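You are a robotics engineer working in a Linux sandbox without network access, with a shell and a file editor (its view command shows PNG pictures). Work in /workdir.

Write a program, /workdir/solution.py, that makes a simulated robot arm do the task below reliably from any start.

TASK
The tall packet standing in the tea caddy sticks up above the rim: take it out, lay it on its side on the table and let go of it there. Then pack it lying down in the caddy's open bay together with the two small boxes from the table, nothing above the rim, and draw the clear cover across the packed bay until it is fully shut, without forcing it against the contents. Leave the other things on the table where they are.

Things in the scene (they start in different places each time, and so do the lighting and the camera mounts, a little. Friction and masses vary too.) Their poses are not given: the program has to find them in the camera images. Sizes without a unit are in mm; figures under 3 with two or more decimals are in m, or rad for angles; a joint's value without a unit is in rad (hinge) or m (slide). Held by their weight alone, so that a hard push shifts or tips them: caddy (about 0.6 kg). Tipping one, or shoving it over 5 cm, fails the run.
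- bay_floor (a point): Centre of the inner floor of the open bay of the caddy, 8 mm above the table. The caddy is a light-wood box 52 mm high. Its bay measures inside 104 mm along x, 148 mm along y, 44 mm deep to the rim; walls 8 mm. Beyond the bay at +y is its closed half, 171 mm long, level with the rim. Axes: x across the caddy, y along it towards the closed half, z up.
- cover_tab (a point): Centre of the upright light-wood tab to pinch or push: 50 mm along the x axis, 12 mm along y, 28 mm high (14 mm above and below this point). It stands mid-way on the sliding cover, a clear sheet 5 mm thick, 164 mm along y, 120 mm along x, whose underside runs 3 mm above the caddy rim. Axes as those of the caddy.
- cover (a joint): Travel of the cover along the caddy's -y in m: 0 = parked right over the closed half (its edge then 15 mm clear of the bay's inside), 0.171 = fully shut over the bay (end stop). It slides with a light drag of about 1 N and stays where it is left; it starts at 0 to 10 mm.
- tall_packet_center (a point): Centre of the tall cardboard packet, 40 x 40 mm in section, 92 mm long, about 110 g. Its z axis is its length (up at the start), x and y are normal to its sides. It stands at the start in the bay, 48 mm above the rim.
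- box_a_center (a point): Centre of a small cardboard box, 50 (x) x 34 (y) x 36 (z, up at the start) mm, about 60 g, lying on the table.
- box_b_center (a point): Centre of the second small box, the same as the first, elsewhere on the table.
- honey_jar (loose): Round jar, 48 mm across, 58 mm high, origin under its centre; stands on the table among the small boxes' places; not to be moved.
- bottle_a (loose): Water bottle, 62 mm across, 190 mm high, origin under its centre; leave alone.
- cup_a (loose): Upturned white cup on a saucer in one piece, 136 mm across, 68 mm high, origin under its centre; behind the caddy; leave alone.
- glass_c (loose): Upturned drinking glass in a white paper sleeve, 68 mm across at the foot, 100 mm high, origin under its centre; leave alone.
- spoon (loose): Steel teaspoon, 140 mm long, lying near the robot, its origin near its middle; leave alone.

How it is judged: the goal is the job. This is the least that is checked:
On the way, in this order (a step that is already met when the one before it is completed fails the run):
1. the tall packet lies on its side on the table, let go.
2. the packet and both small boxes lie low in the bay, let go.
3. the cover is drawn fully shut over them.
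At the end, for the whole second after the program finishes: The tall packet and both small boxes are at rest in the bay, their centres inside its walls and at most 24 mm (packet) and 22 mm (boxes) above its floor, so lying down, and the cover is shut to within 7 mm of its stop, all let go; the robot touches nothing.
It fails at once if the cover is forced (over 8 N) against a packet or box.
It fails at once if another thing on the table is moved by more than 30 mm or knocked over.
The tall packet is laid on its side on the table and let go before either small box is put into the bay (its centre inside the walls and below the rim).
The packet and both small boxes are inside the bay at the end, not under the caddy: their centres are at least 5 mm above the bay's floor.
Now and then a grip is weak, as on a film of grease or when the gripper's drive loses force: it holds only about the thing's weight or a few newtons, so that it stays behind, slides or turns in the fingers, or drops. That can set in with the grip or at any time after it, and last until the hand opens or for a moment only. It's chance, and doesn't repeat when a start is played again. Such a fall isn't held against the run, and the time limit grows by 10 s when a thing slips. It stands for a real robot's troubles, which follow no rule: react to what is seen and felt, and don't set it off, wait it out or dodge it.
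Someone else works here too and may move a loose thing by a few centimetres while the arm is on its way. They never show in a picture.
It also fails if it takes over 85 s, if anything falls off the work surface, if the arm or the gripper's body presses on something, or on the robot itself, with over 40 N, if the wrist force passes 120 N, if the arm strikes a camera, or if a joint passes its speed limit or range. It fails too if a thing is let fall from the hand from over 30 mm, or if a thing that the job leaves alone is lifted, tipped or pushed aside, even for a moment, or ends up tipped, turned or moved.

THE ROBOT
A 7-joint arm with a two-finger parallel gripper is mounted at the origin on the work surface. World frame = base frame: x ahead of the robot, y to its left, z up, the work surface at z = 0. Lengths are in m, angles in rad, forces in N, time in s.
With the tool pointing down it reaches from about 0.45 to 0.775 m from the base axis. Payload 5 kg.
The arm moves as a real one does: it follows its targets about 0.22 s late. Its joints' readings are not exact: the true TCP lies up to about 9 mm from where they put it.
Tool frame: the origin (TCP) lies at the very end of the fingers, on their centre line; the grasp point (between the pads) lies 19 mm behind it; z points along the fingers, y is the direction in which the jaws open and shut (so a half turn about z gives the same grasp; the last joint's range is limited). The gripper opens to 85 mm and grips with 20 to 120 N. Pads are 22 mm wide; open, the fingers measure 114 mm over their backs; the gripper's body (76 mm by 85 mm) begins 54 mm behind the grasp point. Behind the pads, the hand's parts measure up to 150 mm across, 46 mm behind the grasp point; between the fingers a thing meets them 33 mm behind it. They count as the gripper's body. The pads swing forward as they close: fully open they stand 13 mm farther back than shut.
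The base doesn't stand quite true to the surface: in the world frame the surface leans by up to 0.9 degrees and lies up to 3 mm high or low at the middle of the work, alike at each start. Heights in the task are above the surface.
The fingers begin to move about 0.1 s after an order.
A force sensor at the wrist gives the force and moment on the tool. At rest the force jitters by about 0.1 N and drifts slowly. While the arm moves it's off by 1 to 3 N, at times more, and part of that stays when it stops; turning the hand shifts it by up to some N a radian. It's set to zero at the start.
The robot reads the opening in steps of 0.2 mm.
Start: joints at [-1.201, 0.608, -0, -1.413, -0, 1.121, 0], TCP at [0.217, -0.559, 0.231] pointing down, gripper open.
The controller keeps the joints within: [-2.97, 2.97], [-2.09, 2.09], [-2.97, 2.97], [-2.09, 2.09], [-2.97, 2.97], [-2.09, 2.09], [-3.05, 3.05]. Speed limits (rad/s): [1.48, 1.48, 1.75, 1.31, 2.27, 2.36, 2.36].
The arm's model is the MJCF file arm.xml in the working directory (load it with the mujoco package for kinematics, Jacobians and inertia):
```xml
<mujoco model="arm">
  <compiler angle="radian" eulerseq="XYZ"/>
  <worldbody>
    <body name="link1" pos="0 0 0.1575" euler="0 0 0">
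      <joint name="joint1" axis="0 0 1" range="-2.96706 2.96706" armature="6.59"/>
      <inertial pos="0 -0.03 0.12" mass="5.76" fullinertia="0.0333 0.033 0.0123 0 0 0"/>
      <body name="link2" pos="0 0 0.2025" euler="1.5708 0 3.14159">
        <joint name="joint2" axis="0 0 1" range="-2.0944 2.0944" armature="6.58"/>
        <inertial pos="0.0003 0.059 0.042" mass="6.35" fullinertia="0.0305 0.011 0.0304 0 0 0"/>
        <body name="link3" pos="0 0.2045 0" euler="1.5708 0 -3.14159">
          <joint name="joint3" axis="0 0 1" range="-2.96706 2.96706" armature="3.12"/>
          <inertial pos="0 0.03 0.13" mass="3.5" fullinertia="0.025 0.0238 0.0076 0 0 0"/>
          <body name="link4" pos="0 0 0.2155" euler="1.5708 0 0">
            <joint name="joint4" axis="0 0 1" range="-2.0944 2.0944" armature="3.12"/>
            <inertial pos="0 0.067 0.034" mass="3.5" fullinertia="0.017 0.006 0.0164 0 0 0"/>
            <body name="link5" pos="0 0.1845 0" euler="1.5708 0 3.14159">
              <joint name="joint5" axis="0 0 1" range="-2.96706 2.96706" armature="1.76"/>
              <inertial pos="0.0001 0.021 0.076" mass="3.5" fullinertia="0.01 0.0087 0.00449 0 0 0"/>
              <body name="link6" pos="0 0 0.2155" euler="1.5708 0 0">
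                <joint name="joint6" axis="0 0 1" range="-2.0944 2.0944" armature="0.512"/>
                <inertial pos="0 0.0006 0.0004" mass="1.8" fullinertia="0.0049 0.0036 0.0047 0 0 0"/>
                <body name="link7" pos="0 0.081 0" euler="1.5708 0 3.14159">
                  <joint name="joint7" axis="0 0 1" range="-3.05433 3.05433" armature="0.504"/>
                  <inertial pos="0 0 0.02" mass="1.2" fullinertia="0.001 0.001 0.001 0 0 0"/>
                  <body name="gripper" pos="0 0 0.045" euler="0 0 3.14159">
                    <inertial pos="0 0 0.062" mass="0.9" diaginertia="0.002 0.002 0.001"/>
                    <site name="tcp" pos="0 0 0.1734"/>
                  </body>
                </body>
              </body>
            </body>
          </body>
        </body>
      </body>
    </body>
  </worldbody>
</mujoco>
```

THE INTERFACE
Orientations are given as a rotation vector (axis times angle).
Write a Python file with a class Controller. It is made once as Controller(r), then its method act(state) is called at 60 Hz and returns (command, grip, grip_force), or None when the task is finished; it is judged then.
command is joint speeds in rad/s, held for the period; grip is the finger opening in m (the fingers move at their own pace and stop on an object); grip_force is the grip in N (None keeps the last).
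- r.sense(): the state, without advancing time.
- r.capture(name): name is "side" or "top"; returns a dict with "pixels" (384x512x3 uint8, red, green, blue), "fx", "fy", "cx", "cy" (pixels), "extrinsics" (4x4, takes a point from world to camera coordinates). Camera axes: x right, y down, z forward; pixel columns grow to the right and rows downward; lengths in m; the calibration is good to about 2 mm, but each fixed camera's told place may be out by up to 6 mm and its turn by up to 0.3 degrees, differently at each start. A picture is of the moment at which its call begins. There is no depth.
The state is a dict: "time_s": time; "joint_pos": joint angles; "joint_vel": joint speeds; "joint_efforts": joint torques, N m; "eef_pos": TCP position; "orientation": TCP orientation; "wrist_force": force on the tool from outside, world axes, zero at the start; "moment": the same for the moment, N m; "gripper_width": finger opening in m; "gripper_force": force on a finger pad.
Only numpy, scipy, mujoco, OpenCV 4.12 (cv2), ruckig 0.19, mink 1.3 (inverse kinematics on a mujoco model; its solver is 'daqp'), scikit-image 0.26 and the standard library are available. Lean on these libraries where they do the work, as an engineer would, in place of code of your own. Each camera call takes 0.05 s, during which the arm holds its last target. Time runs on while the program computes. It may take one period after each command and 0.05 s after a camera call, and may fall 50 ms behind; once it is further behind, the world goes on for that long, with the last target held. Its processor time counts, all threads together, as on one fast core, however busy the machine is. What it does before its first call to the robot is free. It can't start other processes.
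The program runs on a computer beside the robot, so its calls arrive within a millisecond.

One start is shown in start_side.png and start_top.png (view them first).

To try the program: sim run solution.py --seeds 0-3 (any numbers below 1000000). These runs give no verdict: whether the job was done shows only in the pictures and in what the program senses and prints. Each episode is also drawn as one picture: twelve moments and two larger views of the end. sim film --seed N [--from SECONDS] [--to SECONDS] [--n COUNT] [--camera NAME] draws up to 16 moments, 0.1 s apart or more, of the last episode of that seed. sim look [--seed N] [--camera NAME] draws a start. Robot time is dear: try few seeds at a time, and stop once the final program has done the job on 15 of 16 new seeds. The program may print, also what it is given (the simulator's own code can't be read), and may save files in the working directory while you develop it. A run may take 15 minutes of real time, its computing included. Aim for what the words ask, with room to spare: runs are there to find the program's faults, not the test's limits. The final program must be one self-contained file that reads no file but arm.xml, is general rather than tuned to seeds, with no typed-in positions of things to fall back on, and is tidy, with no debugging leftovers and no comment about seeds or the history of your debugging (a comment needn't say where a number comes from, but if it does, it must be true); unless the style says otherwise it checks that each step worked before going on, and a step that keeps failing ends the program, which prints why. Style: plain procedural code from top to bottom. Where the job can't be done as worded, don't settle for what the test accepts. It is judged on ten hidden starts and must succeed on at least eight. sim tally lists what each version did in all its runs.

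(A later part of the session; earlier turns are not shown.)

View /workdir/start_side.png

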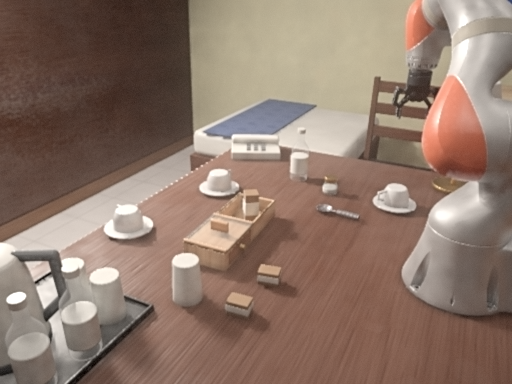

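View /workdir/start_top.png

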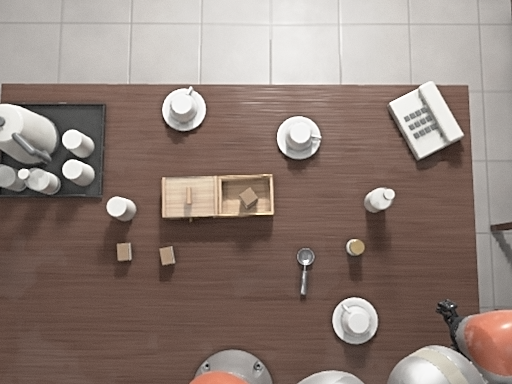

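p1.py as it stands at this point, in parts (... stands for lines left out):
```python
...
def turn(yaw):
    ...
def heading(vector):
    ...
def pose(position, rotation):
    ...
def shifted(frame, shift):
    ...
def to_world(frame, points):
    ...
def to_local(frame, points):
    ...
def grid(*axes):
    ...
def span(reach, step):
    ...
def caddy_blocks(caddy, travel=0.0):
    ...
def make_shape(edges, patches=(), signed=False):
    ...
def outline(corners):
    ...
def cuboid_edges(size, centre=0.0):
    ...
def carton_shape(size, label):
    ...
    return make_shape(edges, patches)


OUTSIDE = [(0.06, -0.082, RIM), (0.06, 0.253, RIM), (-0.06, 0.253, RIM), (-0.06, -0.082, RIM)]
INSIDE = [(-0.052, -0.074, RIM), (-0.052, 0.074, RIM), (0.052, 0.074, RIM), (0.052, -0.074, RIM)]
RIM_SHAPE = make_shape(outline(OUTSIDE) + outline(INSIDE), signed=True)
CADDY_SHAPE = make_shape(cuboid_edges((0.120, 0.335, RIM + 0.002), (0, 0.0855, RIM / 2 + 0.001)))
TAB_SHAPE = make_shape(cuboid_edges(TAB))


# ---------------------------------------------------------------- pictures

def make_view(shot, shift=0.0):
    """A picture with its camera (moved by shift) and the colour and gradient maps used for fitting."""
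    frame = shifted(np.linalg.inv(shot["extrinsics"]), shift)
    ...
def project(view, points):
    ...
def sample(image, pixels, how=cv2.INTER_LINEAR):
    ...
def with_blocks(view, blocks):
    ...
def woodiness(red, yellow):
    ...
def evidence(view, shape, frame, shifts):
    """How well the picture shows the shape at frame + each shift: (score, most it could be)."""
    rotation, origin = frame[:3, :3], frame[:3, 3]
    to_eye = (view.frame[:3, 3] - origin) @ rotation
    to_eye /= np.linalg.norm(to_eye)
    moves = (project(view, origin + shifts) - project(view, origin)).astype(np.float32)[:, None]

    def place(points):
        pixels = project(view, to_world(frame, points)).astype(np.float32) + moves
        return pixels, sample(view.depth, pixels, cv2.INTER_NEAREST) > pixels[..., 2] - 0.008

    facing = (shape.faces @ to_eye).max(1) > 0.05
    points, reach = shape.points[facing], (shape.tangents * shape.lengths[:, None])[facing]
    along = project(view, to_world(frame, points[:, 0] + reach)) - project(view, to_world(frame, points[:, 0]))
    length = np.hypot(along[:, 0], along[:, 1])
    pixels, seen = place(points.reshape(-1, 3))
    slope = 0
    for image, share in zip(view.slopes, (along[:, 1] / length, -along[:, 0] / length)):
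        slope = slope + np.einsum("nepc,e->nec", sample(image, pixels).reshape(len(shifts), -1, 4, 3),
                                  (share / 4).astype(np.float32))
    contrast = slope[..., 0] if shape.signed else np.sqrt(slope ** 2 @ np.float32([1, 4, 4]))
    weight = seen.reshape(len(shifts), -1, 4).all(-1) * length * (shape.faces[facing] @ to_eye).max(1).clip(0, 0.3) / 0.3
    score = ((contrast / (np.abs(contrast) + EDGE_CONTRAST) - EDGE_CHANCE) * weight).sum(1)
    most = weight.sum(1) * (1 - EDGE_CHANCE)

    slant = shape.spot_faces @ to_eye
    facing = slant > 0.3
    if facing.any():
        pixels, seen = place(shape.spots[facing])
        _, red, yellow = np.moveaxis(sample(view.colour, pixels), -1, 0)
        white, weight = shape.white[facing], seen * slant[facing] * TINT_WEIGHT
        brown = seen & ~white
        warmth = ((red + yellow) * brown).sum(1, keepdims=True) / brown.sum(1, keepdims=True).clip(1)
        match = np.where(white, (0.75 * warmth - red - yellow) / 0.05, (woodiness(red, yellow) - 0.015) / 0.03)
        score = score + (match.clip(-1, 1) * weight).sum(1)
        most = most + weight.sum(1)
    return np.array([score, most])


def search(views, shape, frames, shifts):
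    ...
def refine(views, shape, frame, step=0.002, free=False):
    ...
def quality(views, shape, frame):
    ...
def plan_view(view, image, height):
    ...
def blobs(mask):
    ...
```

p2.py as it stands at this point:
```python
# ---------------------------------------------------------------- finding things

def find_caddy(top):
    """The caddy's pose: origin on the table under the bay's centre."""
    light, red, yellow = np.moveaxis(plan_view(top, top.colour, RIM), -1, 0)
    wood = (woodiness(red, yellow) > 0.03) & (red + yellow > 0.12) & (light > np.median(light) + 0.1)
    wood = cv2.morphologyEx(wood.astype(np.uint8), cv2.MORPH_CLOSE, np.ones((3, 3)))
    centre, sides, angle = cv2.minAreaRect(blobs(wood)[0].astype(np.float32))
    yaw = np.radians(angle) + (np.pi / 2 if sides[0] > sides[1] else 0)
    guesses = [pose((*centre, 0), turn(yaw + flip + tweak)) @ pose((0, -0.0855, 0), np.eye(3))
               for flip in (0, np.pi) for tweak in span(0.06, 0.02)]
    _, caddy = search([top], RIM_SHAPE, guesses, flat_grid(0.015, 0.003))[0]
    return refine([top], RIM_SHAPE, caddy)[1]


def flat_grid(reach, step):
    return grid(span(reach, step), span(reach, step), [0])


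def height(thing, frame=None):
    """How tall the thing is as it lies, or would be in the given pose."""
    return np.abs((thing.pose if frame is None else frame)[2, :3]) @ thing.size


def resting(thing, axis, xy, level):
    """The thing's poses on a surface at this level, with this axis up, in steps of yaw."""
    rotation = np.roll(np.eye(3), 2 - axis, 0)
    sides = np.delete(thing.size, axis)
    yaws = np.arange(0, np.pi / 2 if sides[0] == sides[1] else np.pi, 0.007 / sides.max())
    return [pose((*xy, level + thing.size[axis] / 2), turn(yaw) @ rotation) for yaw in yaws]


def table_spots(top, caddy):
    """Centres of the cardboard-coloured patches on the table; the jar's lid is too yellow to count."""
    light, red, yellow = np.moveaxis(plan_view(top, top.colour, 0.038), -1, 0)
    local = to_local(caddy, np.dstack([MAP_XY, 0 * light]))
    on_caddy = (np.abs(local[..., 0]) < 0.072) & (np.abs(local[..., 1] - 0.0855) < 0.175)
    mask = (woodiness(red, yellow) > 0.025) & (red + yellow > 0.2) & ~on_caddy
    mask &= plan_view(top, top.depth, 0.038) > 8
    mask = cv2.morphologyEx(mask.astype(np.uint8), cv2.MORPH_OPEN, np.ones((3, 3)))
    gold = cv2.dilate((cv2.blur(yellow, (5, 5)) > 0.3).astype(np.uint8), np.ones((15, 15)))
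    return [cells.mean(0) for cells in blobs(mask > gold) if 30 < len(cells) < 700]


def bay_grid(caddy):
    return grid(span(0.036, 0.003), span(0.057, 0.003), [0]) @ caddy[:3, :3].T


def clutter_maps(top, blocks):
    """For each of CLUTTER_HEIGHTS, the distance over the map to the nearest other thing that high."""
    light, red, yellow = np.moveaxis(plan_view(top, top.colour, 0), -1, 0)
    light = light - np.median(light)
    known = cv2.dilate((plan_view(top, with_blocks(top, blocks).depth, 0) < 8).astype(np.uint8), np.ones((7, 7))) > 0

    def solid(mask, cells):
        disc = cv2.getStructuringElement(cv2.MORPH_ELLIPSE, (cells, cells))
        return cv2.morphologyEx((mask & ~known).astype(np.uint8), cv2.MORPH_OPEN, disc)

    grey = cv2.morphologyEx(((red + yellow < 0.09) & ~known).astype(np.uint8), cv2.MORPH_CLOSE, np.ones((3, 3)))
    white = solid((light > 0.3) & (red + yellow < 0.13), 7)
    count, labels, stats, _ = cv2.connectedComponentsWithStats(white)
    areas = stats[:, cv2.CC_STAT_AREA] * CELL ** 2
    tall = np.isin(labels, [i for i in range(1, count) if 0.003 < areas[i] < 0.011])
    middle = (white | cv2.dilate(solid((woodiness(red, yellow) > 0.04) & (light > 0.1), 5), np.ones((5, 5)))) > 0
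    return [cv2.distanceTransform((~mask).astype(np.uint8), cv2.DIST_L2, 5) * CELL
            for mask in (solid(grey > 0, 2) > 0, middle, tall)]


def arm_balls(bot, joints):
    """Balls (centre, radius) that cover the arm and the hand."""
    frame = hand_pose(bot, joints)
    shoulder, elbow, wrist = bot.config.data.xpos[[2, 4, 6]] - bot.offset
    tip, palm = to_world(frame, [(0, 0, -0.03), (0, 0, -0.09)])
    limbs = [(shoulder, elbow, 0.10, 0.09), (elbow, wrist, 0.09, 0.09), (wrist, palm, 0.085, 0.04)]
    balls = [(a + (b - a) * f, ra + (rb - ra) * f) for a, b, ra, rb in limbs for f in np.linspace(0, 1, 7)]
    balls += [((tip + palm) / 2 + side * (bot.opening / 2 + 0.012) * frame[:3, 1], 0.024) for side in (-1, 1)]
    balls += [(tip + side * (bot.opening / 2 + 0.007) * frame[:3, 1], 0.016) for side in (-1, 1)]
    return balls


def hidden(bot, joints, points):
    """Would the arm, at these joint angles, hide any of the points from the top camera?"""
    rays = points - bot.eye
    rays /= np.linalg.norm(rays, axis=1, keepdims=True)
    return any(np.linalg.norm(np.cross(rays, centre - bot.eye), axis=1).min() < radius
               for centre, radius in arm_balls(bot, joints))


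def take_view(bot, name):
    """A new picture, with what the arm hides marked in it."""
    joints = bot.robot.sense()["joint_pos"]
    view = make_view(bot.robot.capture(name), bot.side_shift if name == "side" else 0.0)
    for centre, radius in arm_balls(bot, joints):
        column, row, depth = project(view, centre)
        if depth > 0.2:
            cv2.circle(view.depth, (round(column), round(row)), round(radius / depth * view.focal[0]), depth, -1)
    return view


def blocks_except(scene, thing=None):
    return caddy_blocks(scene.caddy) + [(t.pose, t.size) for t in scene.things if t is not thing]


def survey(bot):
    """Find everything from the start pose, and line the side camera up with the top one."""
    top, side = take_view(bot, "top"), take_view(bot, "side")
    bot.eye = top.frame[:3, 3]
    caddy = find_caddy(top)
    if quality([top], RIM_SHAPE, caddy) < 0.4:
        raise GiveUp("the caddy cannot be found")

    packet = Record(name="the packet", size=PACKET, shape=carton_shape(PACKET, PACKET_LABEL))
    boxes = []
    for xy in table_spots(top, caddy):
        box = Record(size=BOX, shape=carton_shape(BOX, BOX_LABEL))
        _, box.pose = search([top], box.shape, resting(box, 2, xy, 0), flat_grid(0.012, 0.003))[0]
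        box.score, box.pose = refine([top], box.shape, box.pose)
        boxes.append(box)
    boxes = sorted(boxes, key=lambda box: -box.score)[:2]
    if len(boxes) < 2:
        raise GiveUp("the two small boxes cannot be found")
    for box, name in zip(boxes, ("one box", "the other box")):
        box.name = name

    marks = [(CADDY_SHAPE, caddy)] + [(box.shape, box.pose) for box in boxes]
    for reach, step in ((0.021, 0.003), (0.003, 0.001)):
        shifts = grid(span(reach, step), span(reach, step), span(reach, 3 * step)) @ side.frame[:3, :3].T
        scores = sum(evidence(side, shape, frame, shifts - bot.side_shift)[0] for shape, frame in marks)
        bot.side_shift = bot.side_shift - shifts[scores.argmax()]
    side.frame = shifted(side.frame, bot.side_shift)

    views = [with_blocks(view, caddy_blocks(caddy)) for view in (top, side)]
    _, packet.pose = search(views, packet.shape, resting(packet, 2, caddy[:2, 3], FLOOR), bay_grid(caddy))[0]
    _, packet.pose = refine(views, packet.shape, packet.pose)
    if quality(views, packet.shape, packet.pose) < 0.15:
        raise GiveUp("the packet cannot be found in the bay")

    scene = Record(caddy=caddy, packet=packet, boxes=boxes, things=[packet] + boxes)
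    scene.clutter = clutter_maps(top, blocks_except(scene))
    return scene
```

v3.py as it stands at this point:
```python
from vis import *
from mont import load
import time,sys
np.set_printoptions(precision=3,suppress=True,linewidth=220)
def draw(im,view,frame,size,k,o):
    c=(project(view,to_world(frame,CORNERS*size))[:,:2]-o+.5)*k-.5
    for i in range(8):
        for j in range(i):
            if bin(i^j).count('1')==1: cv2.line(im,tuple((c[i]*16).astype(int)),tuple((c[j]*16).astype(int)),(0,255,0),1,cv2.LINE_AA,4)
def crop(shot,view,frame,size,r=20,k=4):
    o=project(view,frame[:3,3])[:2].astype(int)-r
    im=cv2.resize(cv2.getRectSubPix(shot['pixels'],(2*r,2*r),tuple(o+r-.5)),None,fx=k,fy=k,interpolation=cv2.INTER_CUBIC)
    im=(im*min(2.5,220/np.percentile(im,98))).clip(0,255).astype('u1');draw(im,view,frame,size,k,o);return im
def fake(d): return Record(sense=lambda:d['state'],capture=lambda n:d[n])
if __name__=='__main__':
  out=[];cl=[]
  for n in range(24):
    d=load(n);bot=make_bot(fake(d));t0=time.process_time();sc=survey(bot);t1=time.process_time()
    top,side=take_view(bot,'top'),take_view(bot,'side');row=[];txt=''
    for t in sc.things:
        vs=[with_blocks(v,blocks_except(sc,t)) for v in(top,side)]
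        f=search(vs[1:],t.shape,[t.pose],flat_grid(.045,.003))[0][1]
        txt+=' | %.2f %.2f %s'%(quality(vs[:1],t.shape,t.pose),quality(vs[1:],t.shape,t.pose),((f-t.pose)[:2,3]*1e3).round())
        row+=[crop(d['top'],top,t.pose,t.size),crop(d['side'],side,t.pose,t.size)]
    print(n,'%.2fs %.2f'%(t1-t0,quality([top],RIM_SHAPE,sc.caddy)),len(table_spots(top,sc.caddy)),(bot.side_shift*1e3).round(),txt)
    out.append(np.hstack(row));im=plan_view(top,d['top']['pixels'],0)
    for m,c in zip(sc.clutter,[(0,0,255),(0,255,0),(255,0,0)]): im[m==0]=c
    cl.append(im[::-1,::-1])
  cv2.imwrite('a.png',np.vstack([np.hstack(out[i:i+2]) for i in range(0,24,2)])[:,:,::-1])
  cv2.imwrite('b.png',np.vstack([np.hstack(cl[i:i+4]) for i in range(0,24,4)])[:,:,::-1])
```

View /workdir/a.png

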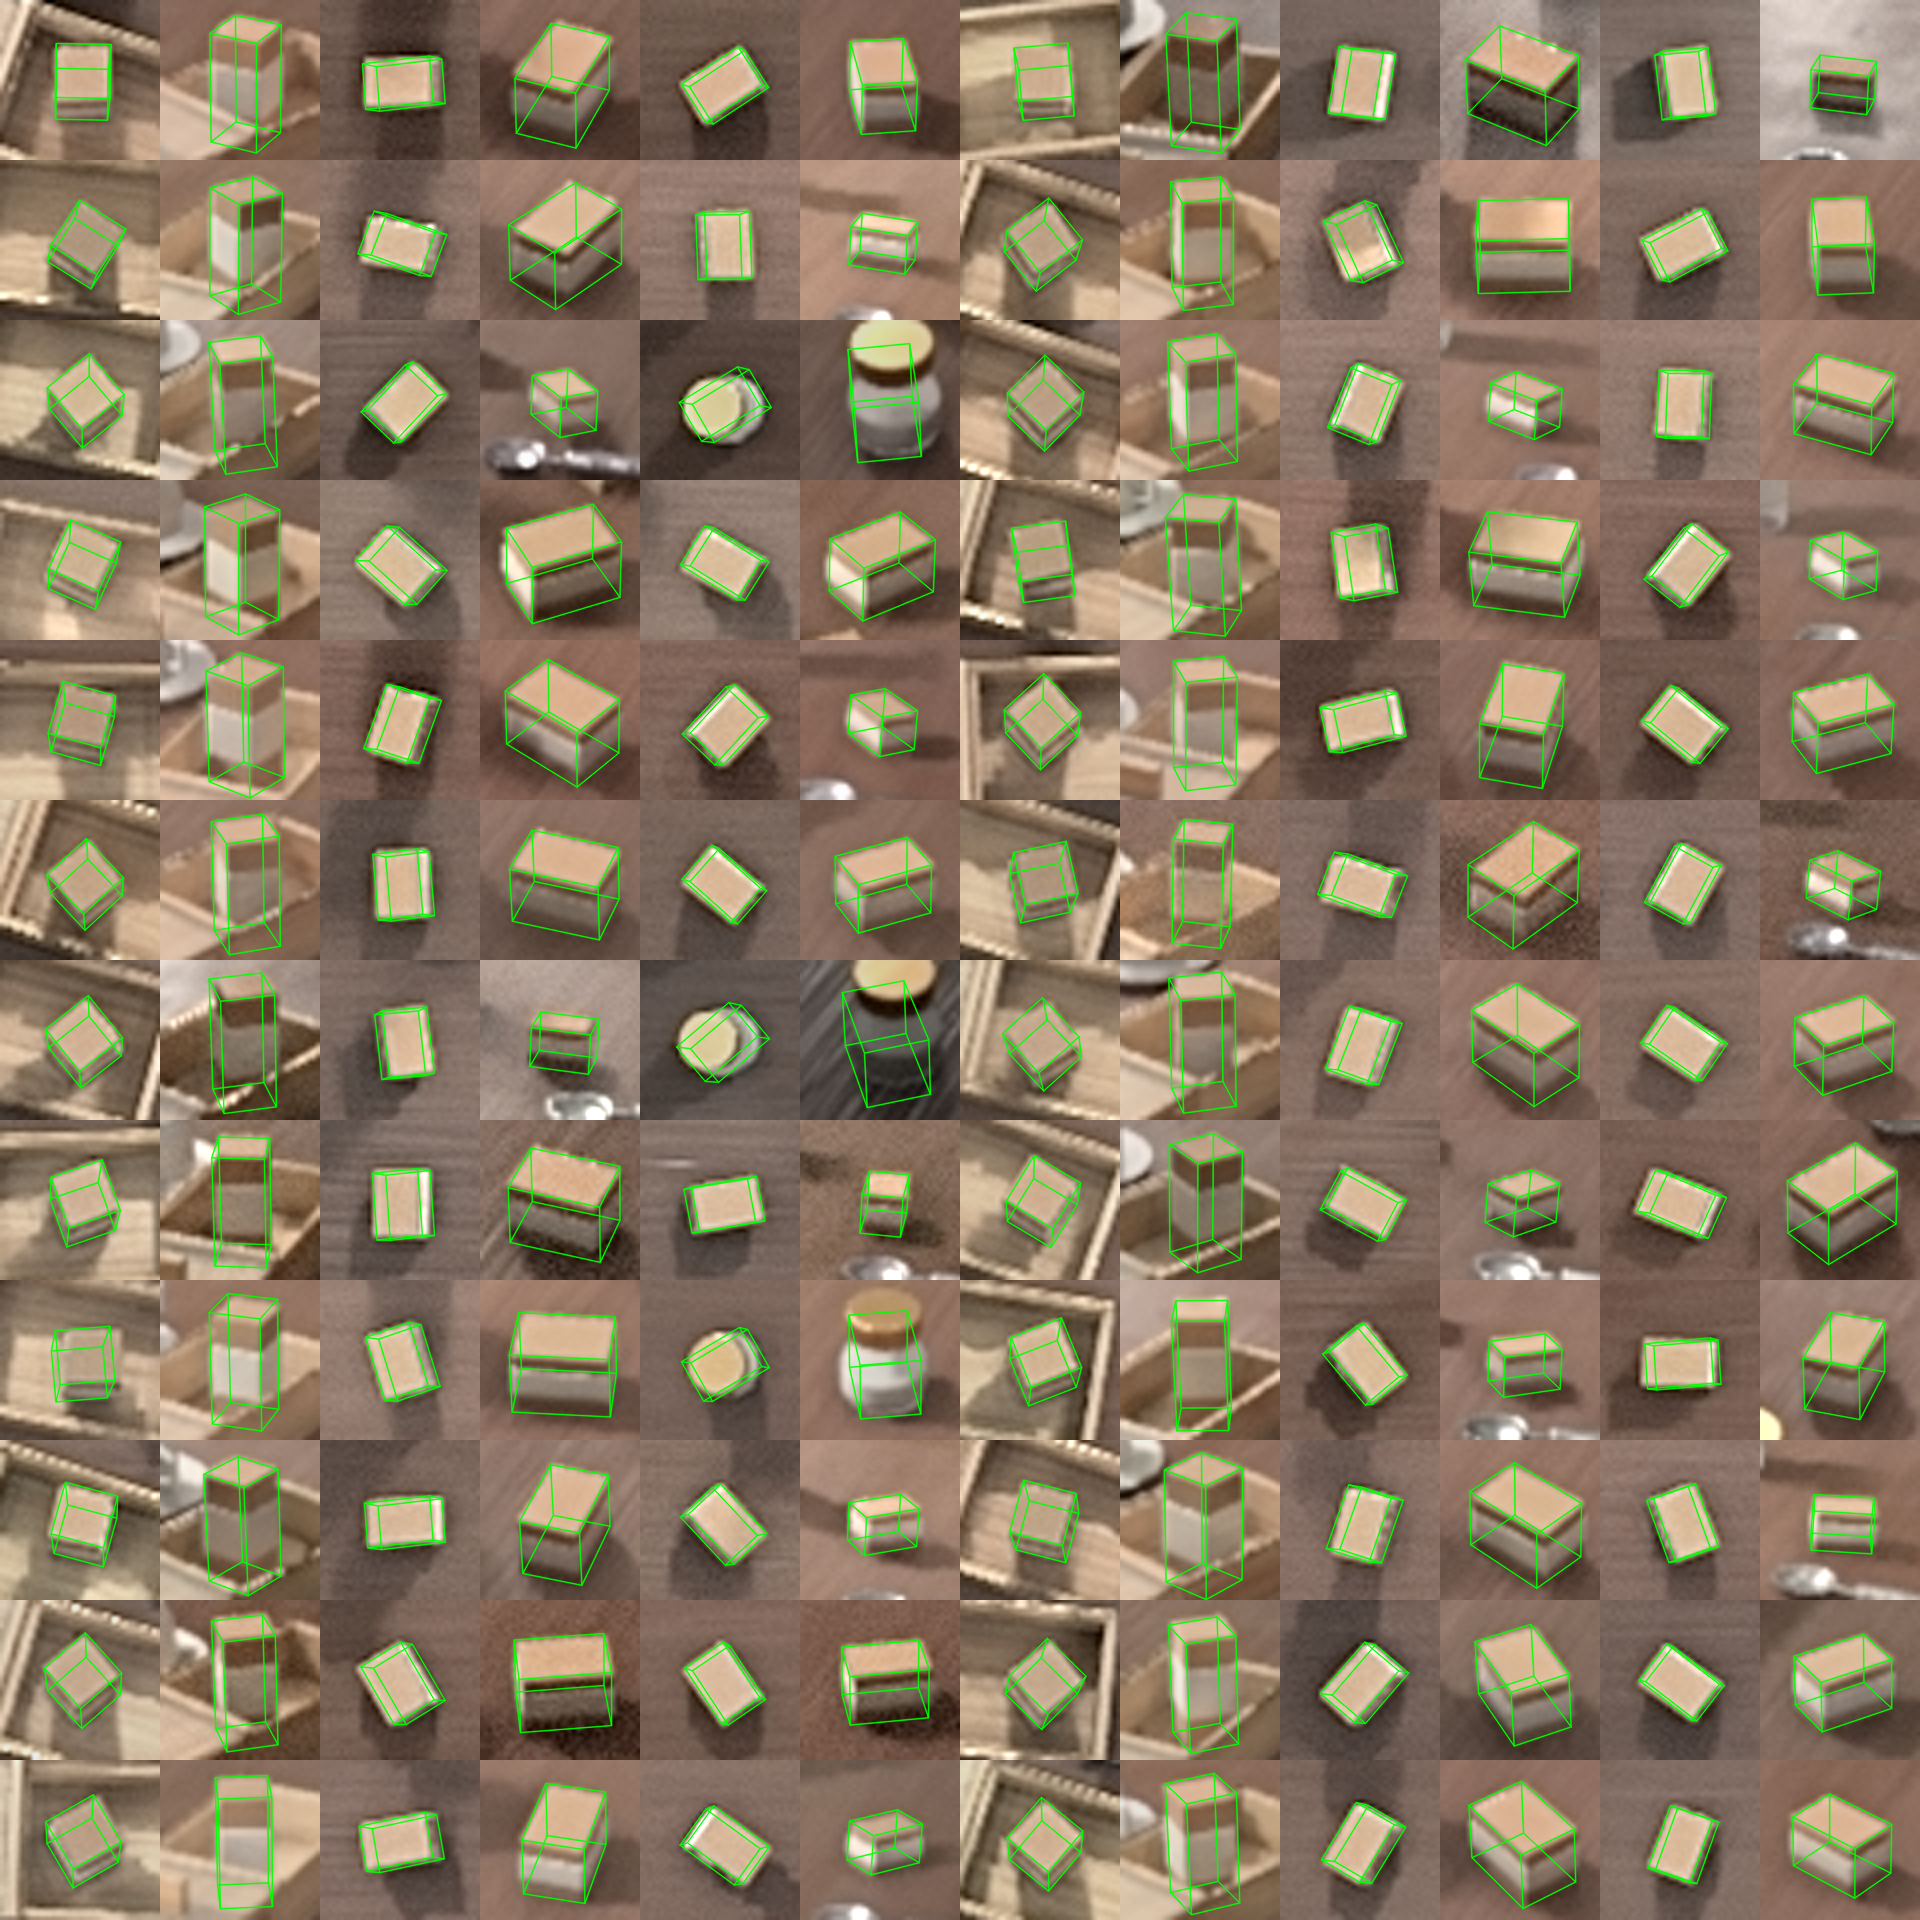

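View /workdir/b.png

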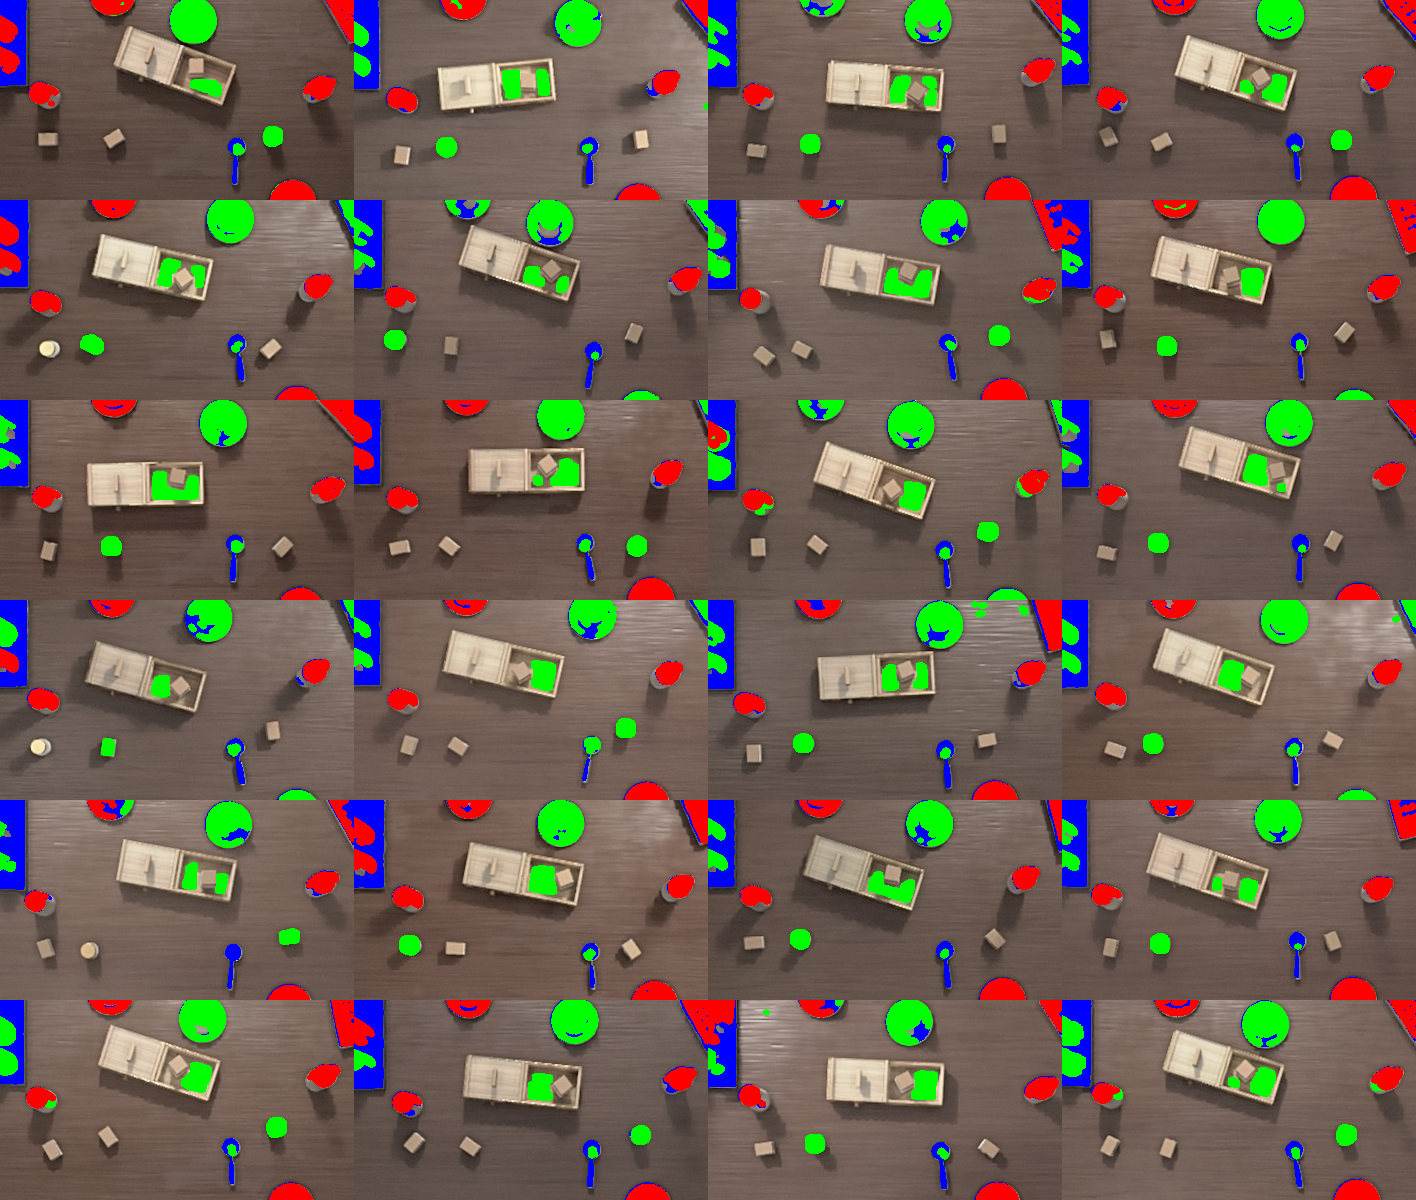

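```bash
cd /workdir; cat > v4.py <<'E'
from v3 import *
for n in range(24):
    d=load(n);top=make_view(d['top']);c=find_caddy(top)
    light, red, yellow = np.moveaxis(plan_view(top, top.colour, 0.038), -1, 0)
    local = to_local(c, np.dstack([MAP_XY, 0 * light]))
    on = (np.abs(local[..., 0]) < 0.072) & (np.abs(local[..., 1] - 0.0855) < 0.175)
    mask = (woodiness(red, yellow) > 0.025) & (red + yellow > 0.2) & ~on
    mask = cv2.morphologyEx(mask.astype(np.uint8), cv2.MORPH_OPEN, np.ones((3, 3)))
    print(n,[(len(b),sample(top.colour,project(top,np.c_[b,b[:,0]*0+.038])[None])[0,:,1:].mean(0)) for b in blobs(mask) if len(b)>20])
ims=[]
for n in (1,6,10,16,22,15):
    top=make_view(load(n)['top']);l,r,y=np.moveaxis(plan_view(top,top.colour,0),-1,0)
    ims.append(np.hstack([(l-np.median(l))*200+100,r*1000,woodiness(r,y)*1500+100,(r/(np.median(r)))*128])[::-1])
cv2.imwrite('a.png',np.vstack(ims).clip(0,255).astype('u1'))
E
python v4.py
```

View /workdir/a.png

```text
0 [(262, array([0.145, 0.229], dtype=float32)), (221, array([0.174, 0.162], dtype=float32)), (211, array([0.17, 0.16], dtype=float32))]
1 [(296, array([0.128, 0.148], dtype=float32)), (246, array([0.146, 0.211], dtype=float32)), (232, array([0.159, 0.156], dtype=float32))]
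2 [(243, array([0.135, 0.146], dtype=float32)), (243, array([0.14 , 0.221], dtype=float32)), (233, array([0.134, 0.143], dtype=float32))]
3 [(249, array([0.149, 0.214], dtype=float32)), (237, array([0.141, 0.152], dtype=float32)), (234, array([0.141, 0.151], dtype=float32))]
4 [(322, array([0.149, 0.174], dtype=float32)), (303, array([0.139, 0.165], dtype=float32)), (279, array([0.106, 0.233], dtype=float32))]
5 [(259, array([0.143, 0.228], dtype=float32)), (207, array([0.14, 0.15], dtype=float32)), (204, array([0.138, 0.146], dtype=float32))]
6 [(287, array([0.131, 0.154], dtype=float32)), (271, array([0.127, 0.155], dtype=float32)), (231, array([0.126, 0.212], dtype=float32)), (67, array([0.102, 0.125], dtype=float32))]
7 [(253, array([0.144, 0.234], dtype=float32)), (245, array([0.14 , 0.159], dtype=float32)), (217, array([0.141, 0.161], dtype=float32))]
8 [(258, array([0.151, 0.233], dtype=float32)), (250, array([0.165, 0.165], dtype=float32)), (231, array([0.155, 0.162], dtype=float32))]
9 [(230, array([0.145, 0.228], dtype=float32)), (230, array([0.156, 0.158], dtype=float32)), (220, array([0.159, 0.162], dtype=float32))]
10 [(278, array([0.15 , 0.157], dtype=float32)), (272, array([0.152, 0.157], dtype=float32)), (249, array([0.135, 0.221], dtype=float32))]
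11 [(253, array([0.141, 0.22 ], dtype=float32)), (181, array([0.145, 0.143], dtype=float32)), (163, array([0.146, 0.144], dtype=float32))]
12 [(256, array([0.093, 0.205], dtype=float32)), (232, array([0.143, 0.143], dtype=float32)), (210, array([0.147, 0.145], dtype=float32))]
13 [(251, array([0.134, 0.214], dtype=float32)), (199, array([0.143, 0.147], dtype=float32)), (190, array([0.141, 0.146], dtype=float32))]
14 [(250, array([0.138, 0.217], dtype=float32)), (241, array([0.137, 0.142], dtype=float32)), (225, array([0.136, 0.141], dtype=float32))]
15 [(256, array([0.153, 0.235], dtype=float32)), (223, array([0.159, 0.161], dtype=float32)), (216, array([0.146, 0.15 ], dtype=float32))]
16 [(255, array([0.142, 0.211], dtype=float32)), (251, array([0.126, 0.144], dtype=float32)), (228, array([0.133, 0.149], dtype=float32))]
17 [(287, array([0.151, 0.169], dtype=float32)), (270, array([0.147, 0.243], dtype=float32)), (264, array([0.16 , 0.176], dtype=float32))]
18 [(250, array([0.14 , 0.228], dtype=float32)), (240, array([0.139, 0.144], dtype=float32)), (197, array([0.138, 0.143], dtype=float32))]
19 [(244, array([0.147, 0.216], dtype=float32)), (231, array([0.132, 0.149], dtype=float32)), (228, array([0.132, 0.147], dtype=float32))]
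20 [(252, array([0.153, 0.227], dtype=float32)), (235, array([0.146, 0.143], dtype=float32)), (222, array([0.15 , 0.147], dtype=float32))]
21 [(223, array([0.138, 0.147], dtype=float32)), (215, array([0.14 , 0.147], dtype=float32)), (214, array([0.154, 0.197], dtype=float32))]
22 [(253, array([0.131, 0.22 ], dtype=float32)), (174, array([0.141, 0.137], dtype=float32)), (172, array([0.142, 0.143], dtype=float32))]
23 [(238, array([0.149, 0.152], dtype=float32)), (238, array([0.144, 0.146], dtype=float32)), (235, array([0.135, 0.224], dtype=float32))]
```

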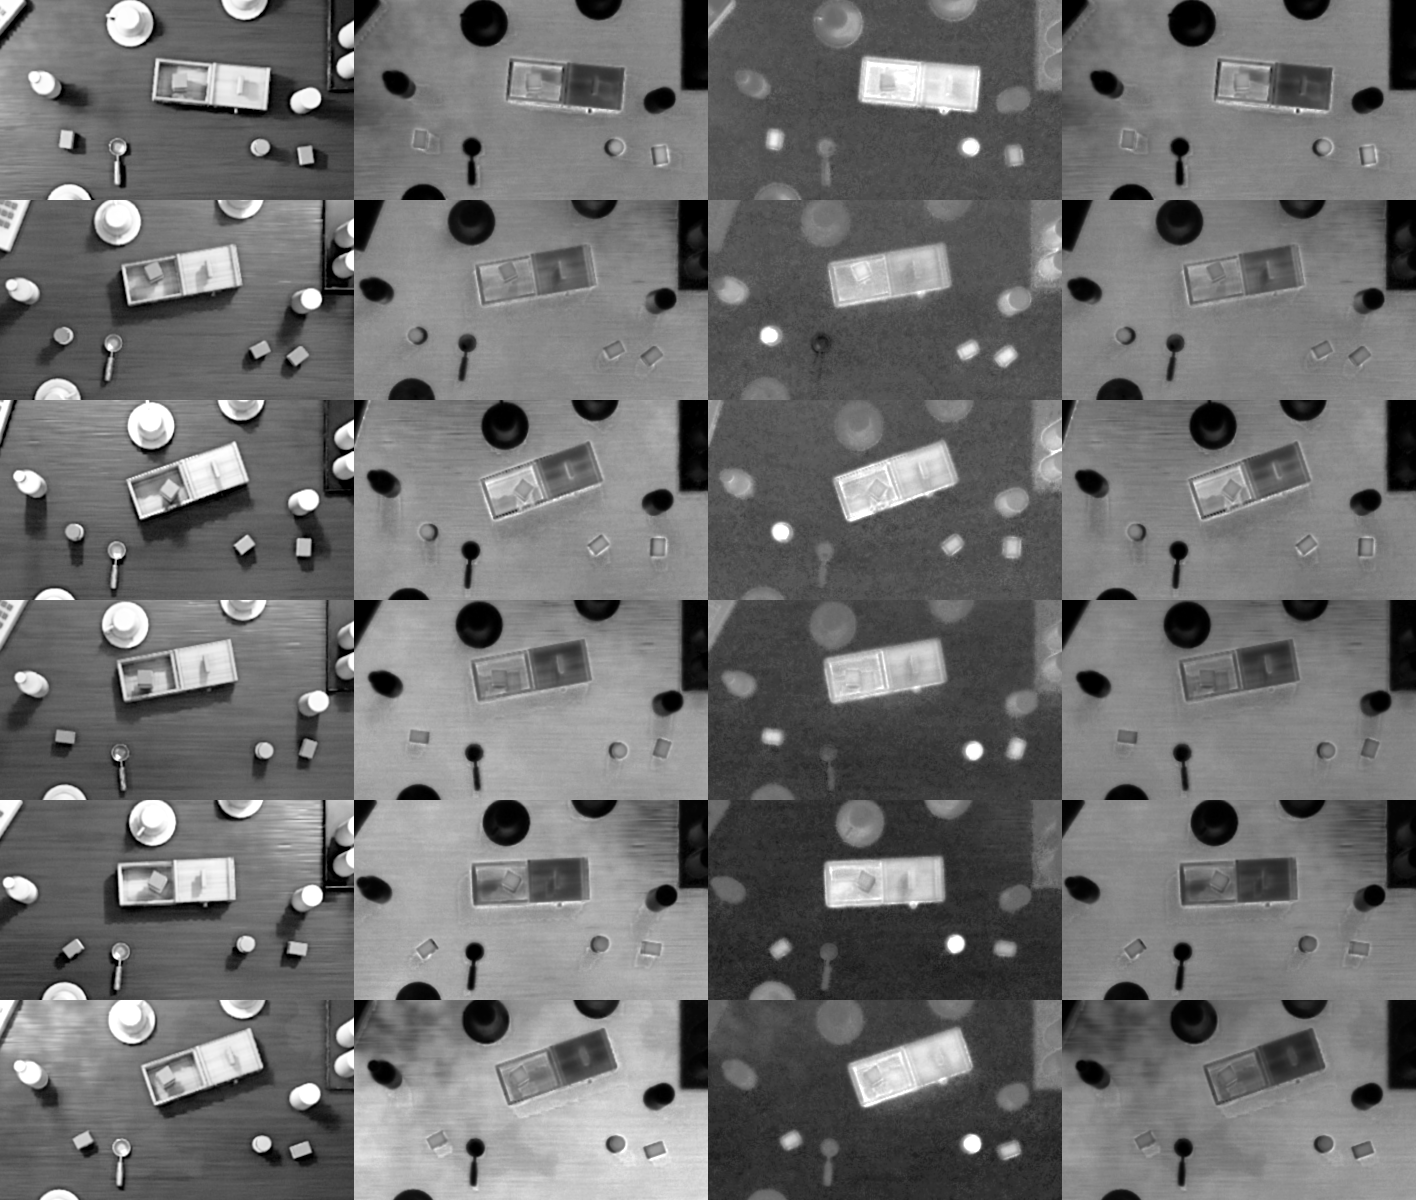

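```bash
cd /workdir; python - <<'E'
s=open('p1.py').read()
s=s.replace("""    weight = seen.reshape(len(shifts), -1, 4).all(-1) * length * (shape.faces[facing] @ to_eye).max(1).clip(0, 0.3) / 0.3
""","""    head_on = np.interp((shape.faces[facing] @ to_eye).max(1), (0.1, 0.5), (0, 1))
    weight = seen.reshape(len(shifts), -1, 4).all(-1) * length * head_on
""").replace("max(1) > 0.05","max(1) > 0.1")
s=s.replace("TAB_SHAPE = make_shape(cuboid_edges(TAB))\n","TAB_SHAPE = make_shape(cuboid_edges(TAB))\n")
open('p1.py','w').write(s)
s=open('p2.py').read()
a=s.index("def table_spots");b=s.index("def arm_balls")
s=s[:a]+'''def bay_grid(caddy):
    return grid(span(0.036, 0.003), span(0.057, 0.003), [0]) @ caddy[:3, :3].T


def disc(cells):
    return cv2.getStructuringElement(cv2.MORPH_ELLIPSE, (cells, cells))


def open_table(top, caddy, height):
    """The map cells that neither the caddy nor the arm hides."""
    block = (caddy @ pose((0, 0.0855, COVER_TOP / 2), np.eye(3)), np.array([0.130, 0.340, COVER_TOP]))
    covered = plan_view(top, with_blocks(top, [block]).depth, height) < 8
    return cv2.dilate(covered.astype(np.uint8), disc(5)) == 0


def table_spots(top, caddy):
    """The cardboard-coloured patches on the table as (centre, strength of colour), the strongest first."""
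    _, red, yellow = np.moveaxis(plan_view(top, top.colour, 0.04), -1, 0)
    wood = woodiness(red, yellow)
    wood -= np.median(wood)
    mask = (wood > 0.04) & (red > 0.09) & open_table(top, caddy, 0.04)
    count, labels, stats, _ = cv2.connectedComponentsWithStats(cv2.morphologyEx(mask.astype(np.uint8), cv2.MORPH_OPEN, disc(5)))
    spots = [(MAP_XY[labels == i].mean(0), np.percentile(wood[labels == i], 80))
             for i in range(1, count) if 40 < stats[i, cv2.CC_STAT_AREA] < 900]
    return sorted(spots, key=lambda spot: -spot[1])


def map_clutter(scene, top):
    """Map what must be left alone: scene.clutter holds, for each of CLUTTER_HEIGHTS, the distance to it."""
    light, red, _ = np.moveaxis(plan_view(top, top.colour, 0), -1, 0)
    seen = open_table(with_blocks(top, [(t.pose, t.size + 0.01) for t in scene.things]), scene.caddy, 0)
    grey = cv2.morphologyEx(((red < 0.55 * np.median(red)) & seen).astype(np.uint8), cv2.MORPH_OPEN, disc(3))
    wide = cv2.morphologyEx(grey, cv2.MORPH_OPEN, disc(13))
    count, labels, stats, _ = cv2.connectedComponentsWithStats(wide)
    middle, tall = np.zeros_like(seen), np.zeros_like(seen)
    for i in range(1, count):
        area = stats[i, cv2.CC_STAT_AREA] * CELL ** 2
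        if area > 0.003:
            (tall if area < 0.011 else middle)[labels == i] = True
    middle |= np.linalg.norm(MAP_XY - scene.jar, axis=-1) < 0.026
    scene.clutter = [cv2.distanceTransform((mask == 0).astype(np.uint8), cv2.DIST_L2, 5) * CELL
                     for mask in (grey, middle, tall)]


'''+s[b:]
s=s.replace("    for xy in table_spots(top, caddy):\n","    spots = table_spots(top, caddy)\n    for xy, _ in spots[1:]:   # the strongest colour is the jar's gold lid\n")
s=s.replace("    scene = Record(caddy=caddy, packet=packet, boxes=boxes, things=[packet] + boxes)\n    scene.clutter = clutter_maps(top, blocks_except(scene))\n",
"""    for box in boxes:
        box.pose = fit(views, box, box.pose)

    x, y, _ = spots[0][0].tolist() + [0]
    scene = Record(caddy=caddy, packet=packet, boxes=boxes, things=[packet] + boxes, jar=slide(top, (x, y, 0.04), 0.055)[:2])
    map_clutter(scene, top)
""").replace("    x, y, _ = spots[0][0].tolist() + [0]\n","").replace("(x, y, 0.04)","(*spots[0][0], 0.04)")
s=s.replace("    _, packet.pose = refine(views, packet.shape, packet.pose)\n","    packet.pose = fit(views, packet, packet.pose)\n")
s=s.replace("def blocks_except",'''def slide(view, point, height):
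    """Where the camera's ray through the point is at this height."""
    eye = view.frame[:3, 3]
    return eye + (point - eye) * (height - eye[2]) / (point[2] - eye[2])


def fit(views, thing, frame):
    """Polish a resting thing's pose: its yaw from both cameras, its place from the top one."""
    _, frame = refine(views, thing.shape, frame)
    for step in (0.001, 0.0004):
        _, frame = search(views[:1], thing.shape, [frame], flat_grid(2 * step, step))[0]
    return frame


def blocks_except''')
open('p2.py','w').write(s)
E
cat p0.py p1.py p2.py p3.py > vis.py; sed -i "s/len(table_spots(top,sc.caddy))/np.array([s[1] for s in table_spots(top,sc.caddy)])/" v3.py; python v3.py; python -c "
import cv2;a=cv2.imread('a.png');cv2.imwrite('a.png',a[:960])"
```

View /workdir/a.png

View /workdir/b.png

```text
0 0.43s 0.66 [0.2  0.07 0.07] [ 4.  7. 12.]  | 0.66 0.48 [ 3. -3.] | 0.71 0.53 [0. 0.] | 0.73 0.54 [0. 3.]
1 0.38s 0.67 [0.165 0.094 0.068] [-4. 11.  3.]  | 0.54 0.44 [3. 0.] | 0.70 0.53 [0. 0.] | 0.75 0.42 [-6.  3.]
2 0.38s 0.55 [0.201 0.091 0.087] [  8. -16. -11.]  | 0.53 0.50 [0. 3.] | 0.71 0.51 [0. 0.] | 0.66 0.45 [3. 6.]
3 0.38s 0.63 [0.189 0.099 0.097] [ 0. -5.  3.]  | 0.65 0.55 [ 3. -3.] | 0.66 0.53 [0. 0.] | 0.75 0.55 [0. 0.]
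Traceback (most recent call last):
  File "/workdir/v3.py", line 18, in <module>
    d=load(n);bot=make_bot(fake(d));t0=time.process_time();sc=survey(bot);t1=time.process_time()
                                                              ~~~~~~^^^^^
  File "/workdir/vis.py", line 426, in survey
    raise GiveUp("the two small boxes cannot be found")
vis.GiveUp: the two small boxes cannot be found
```

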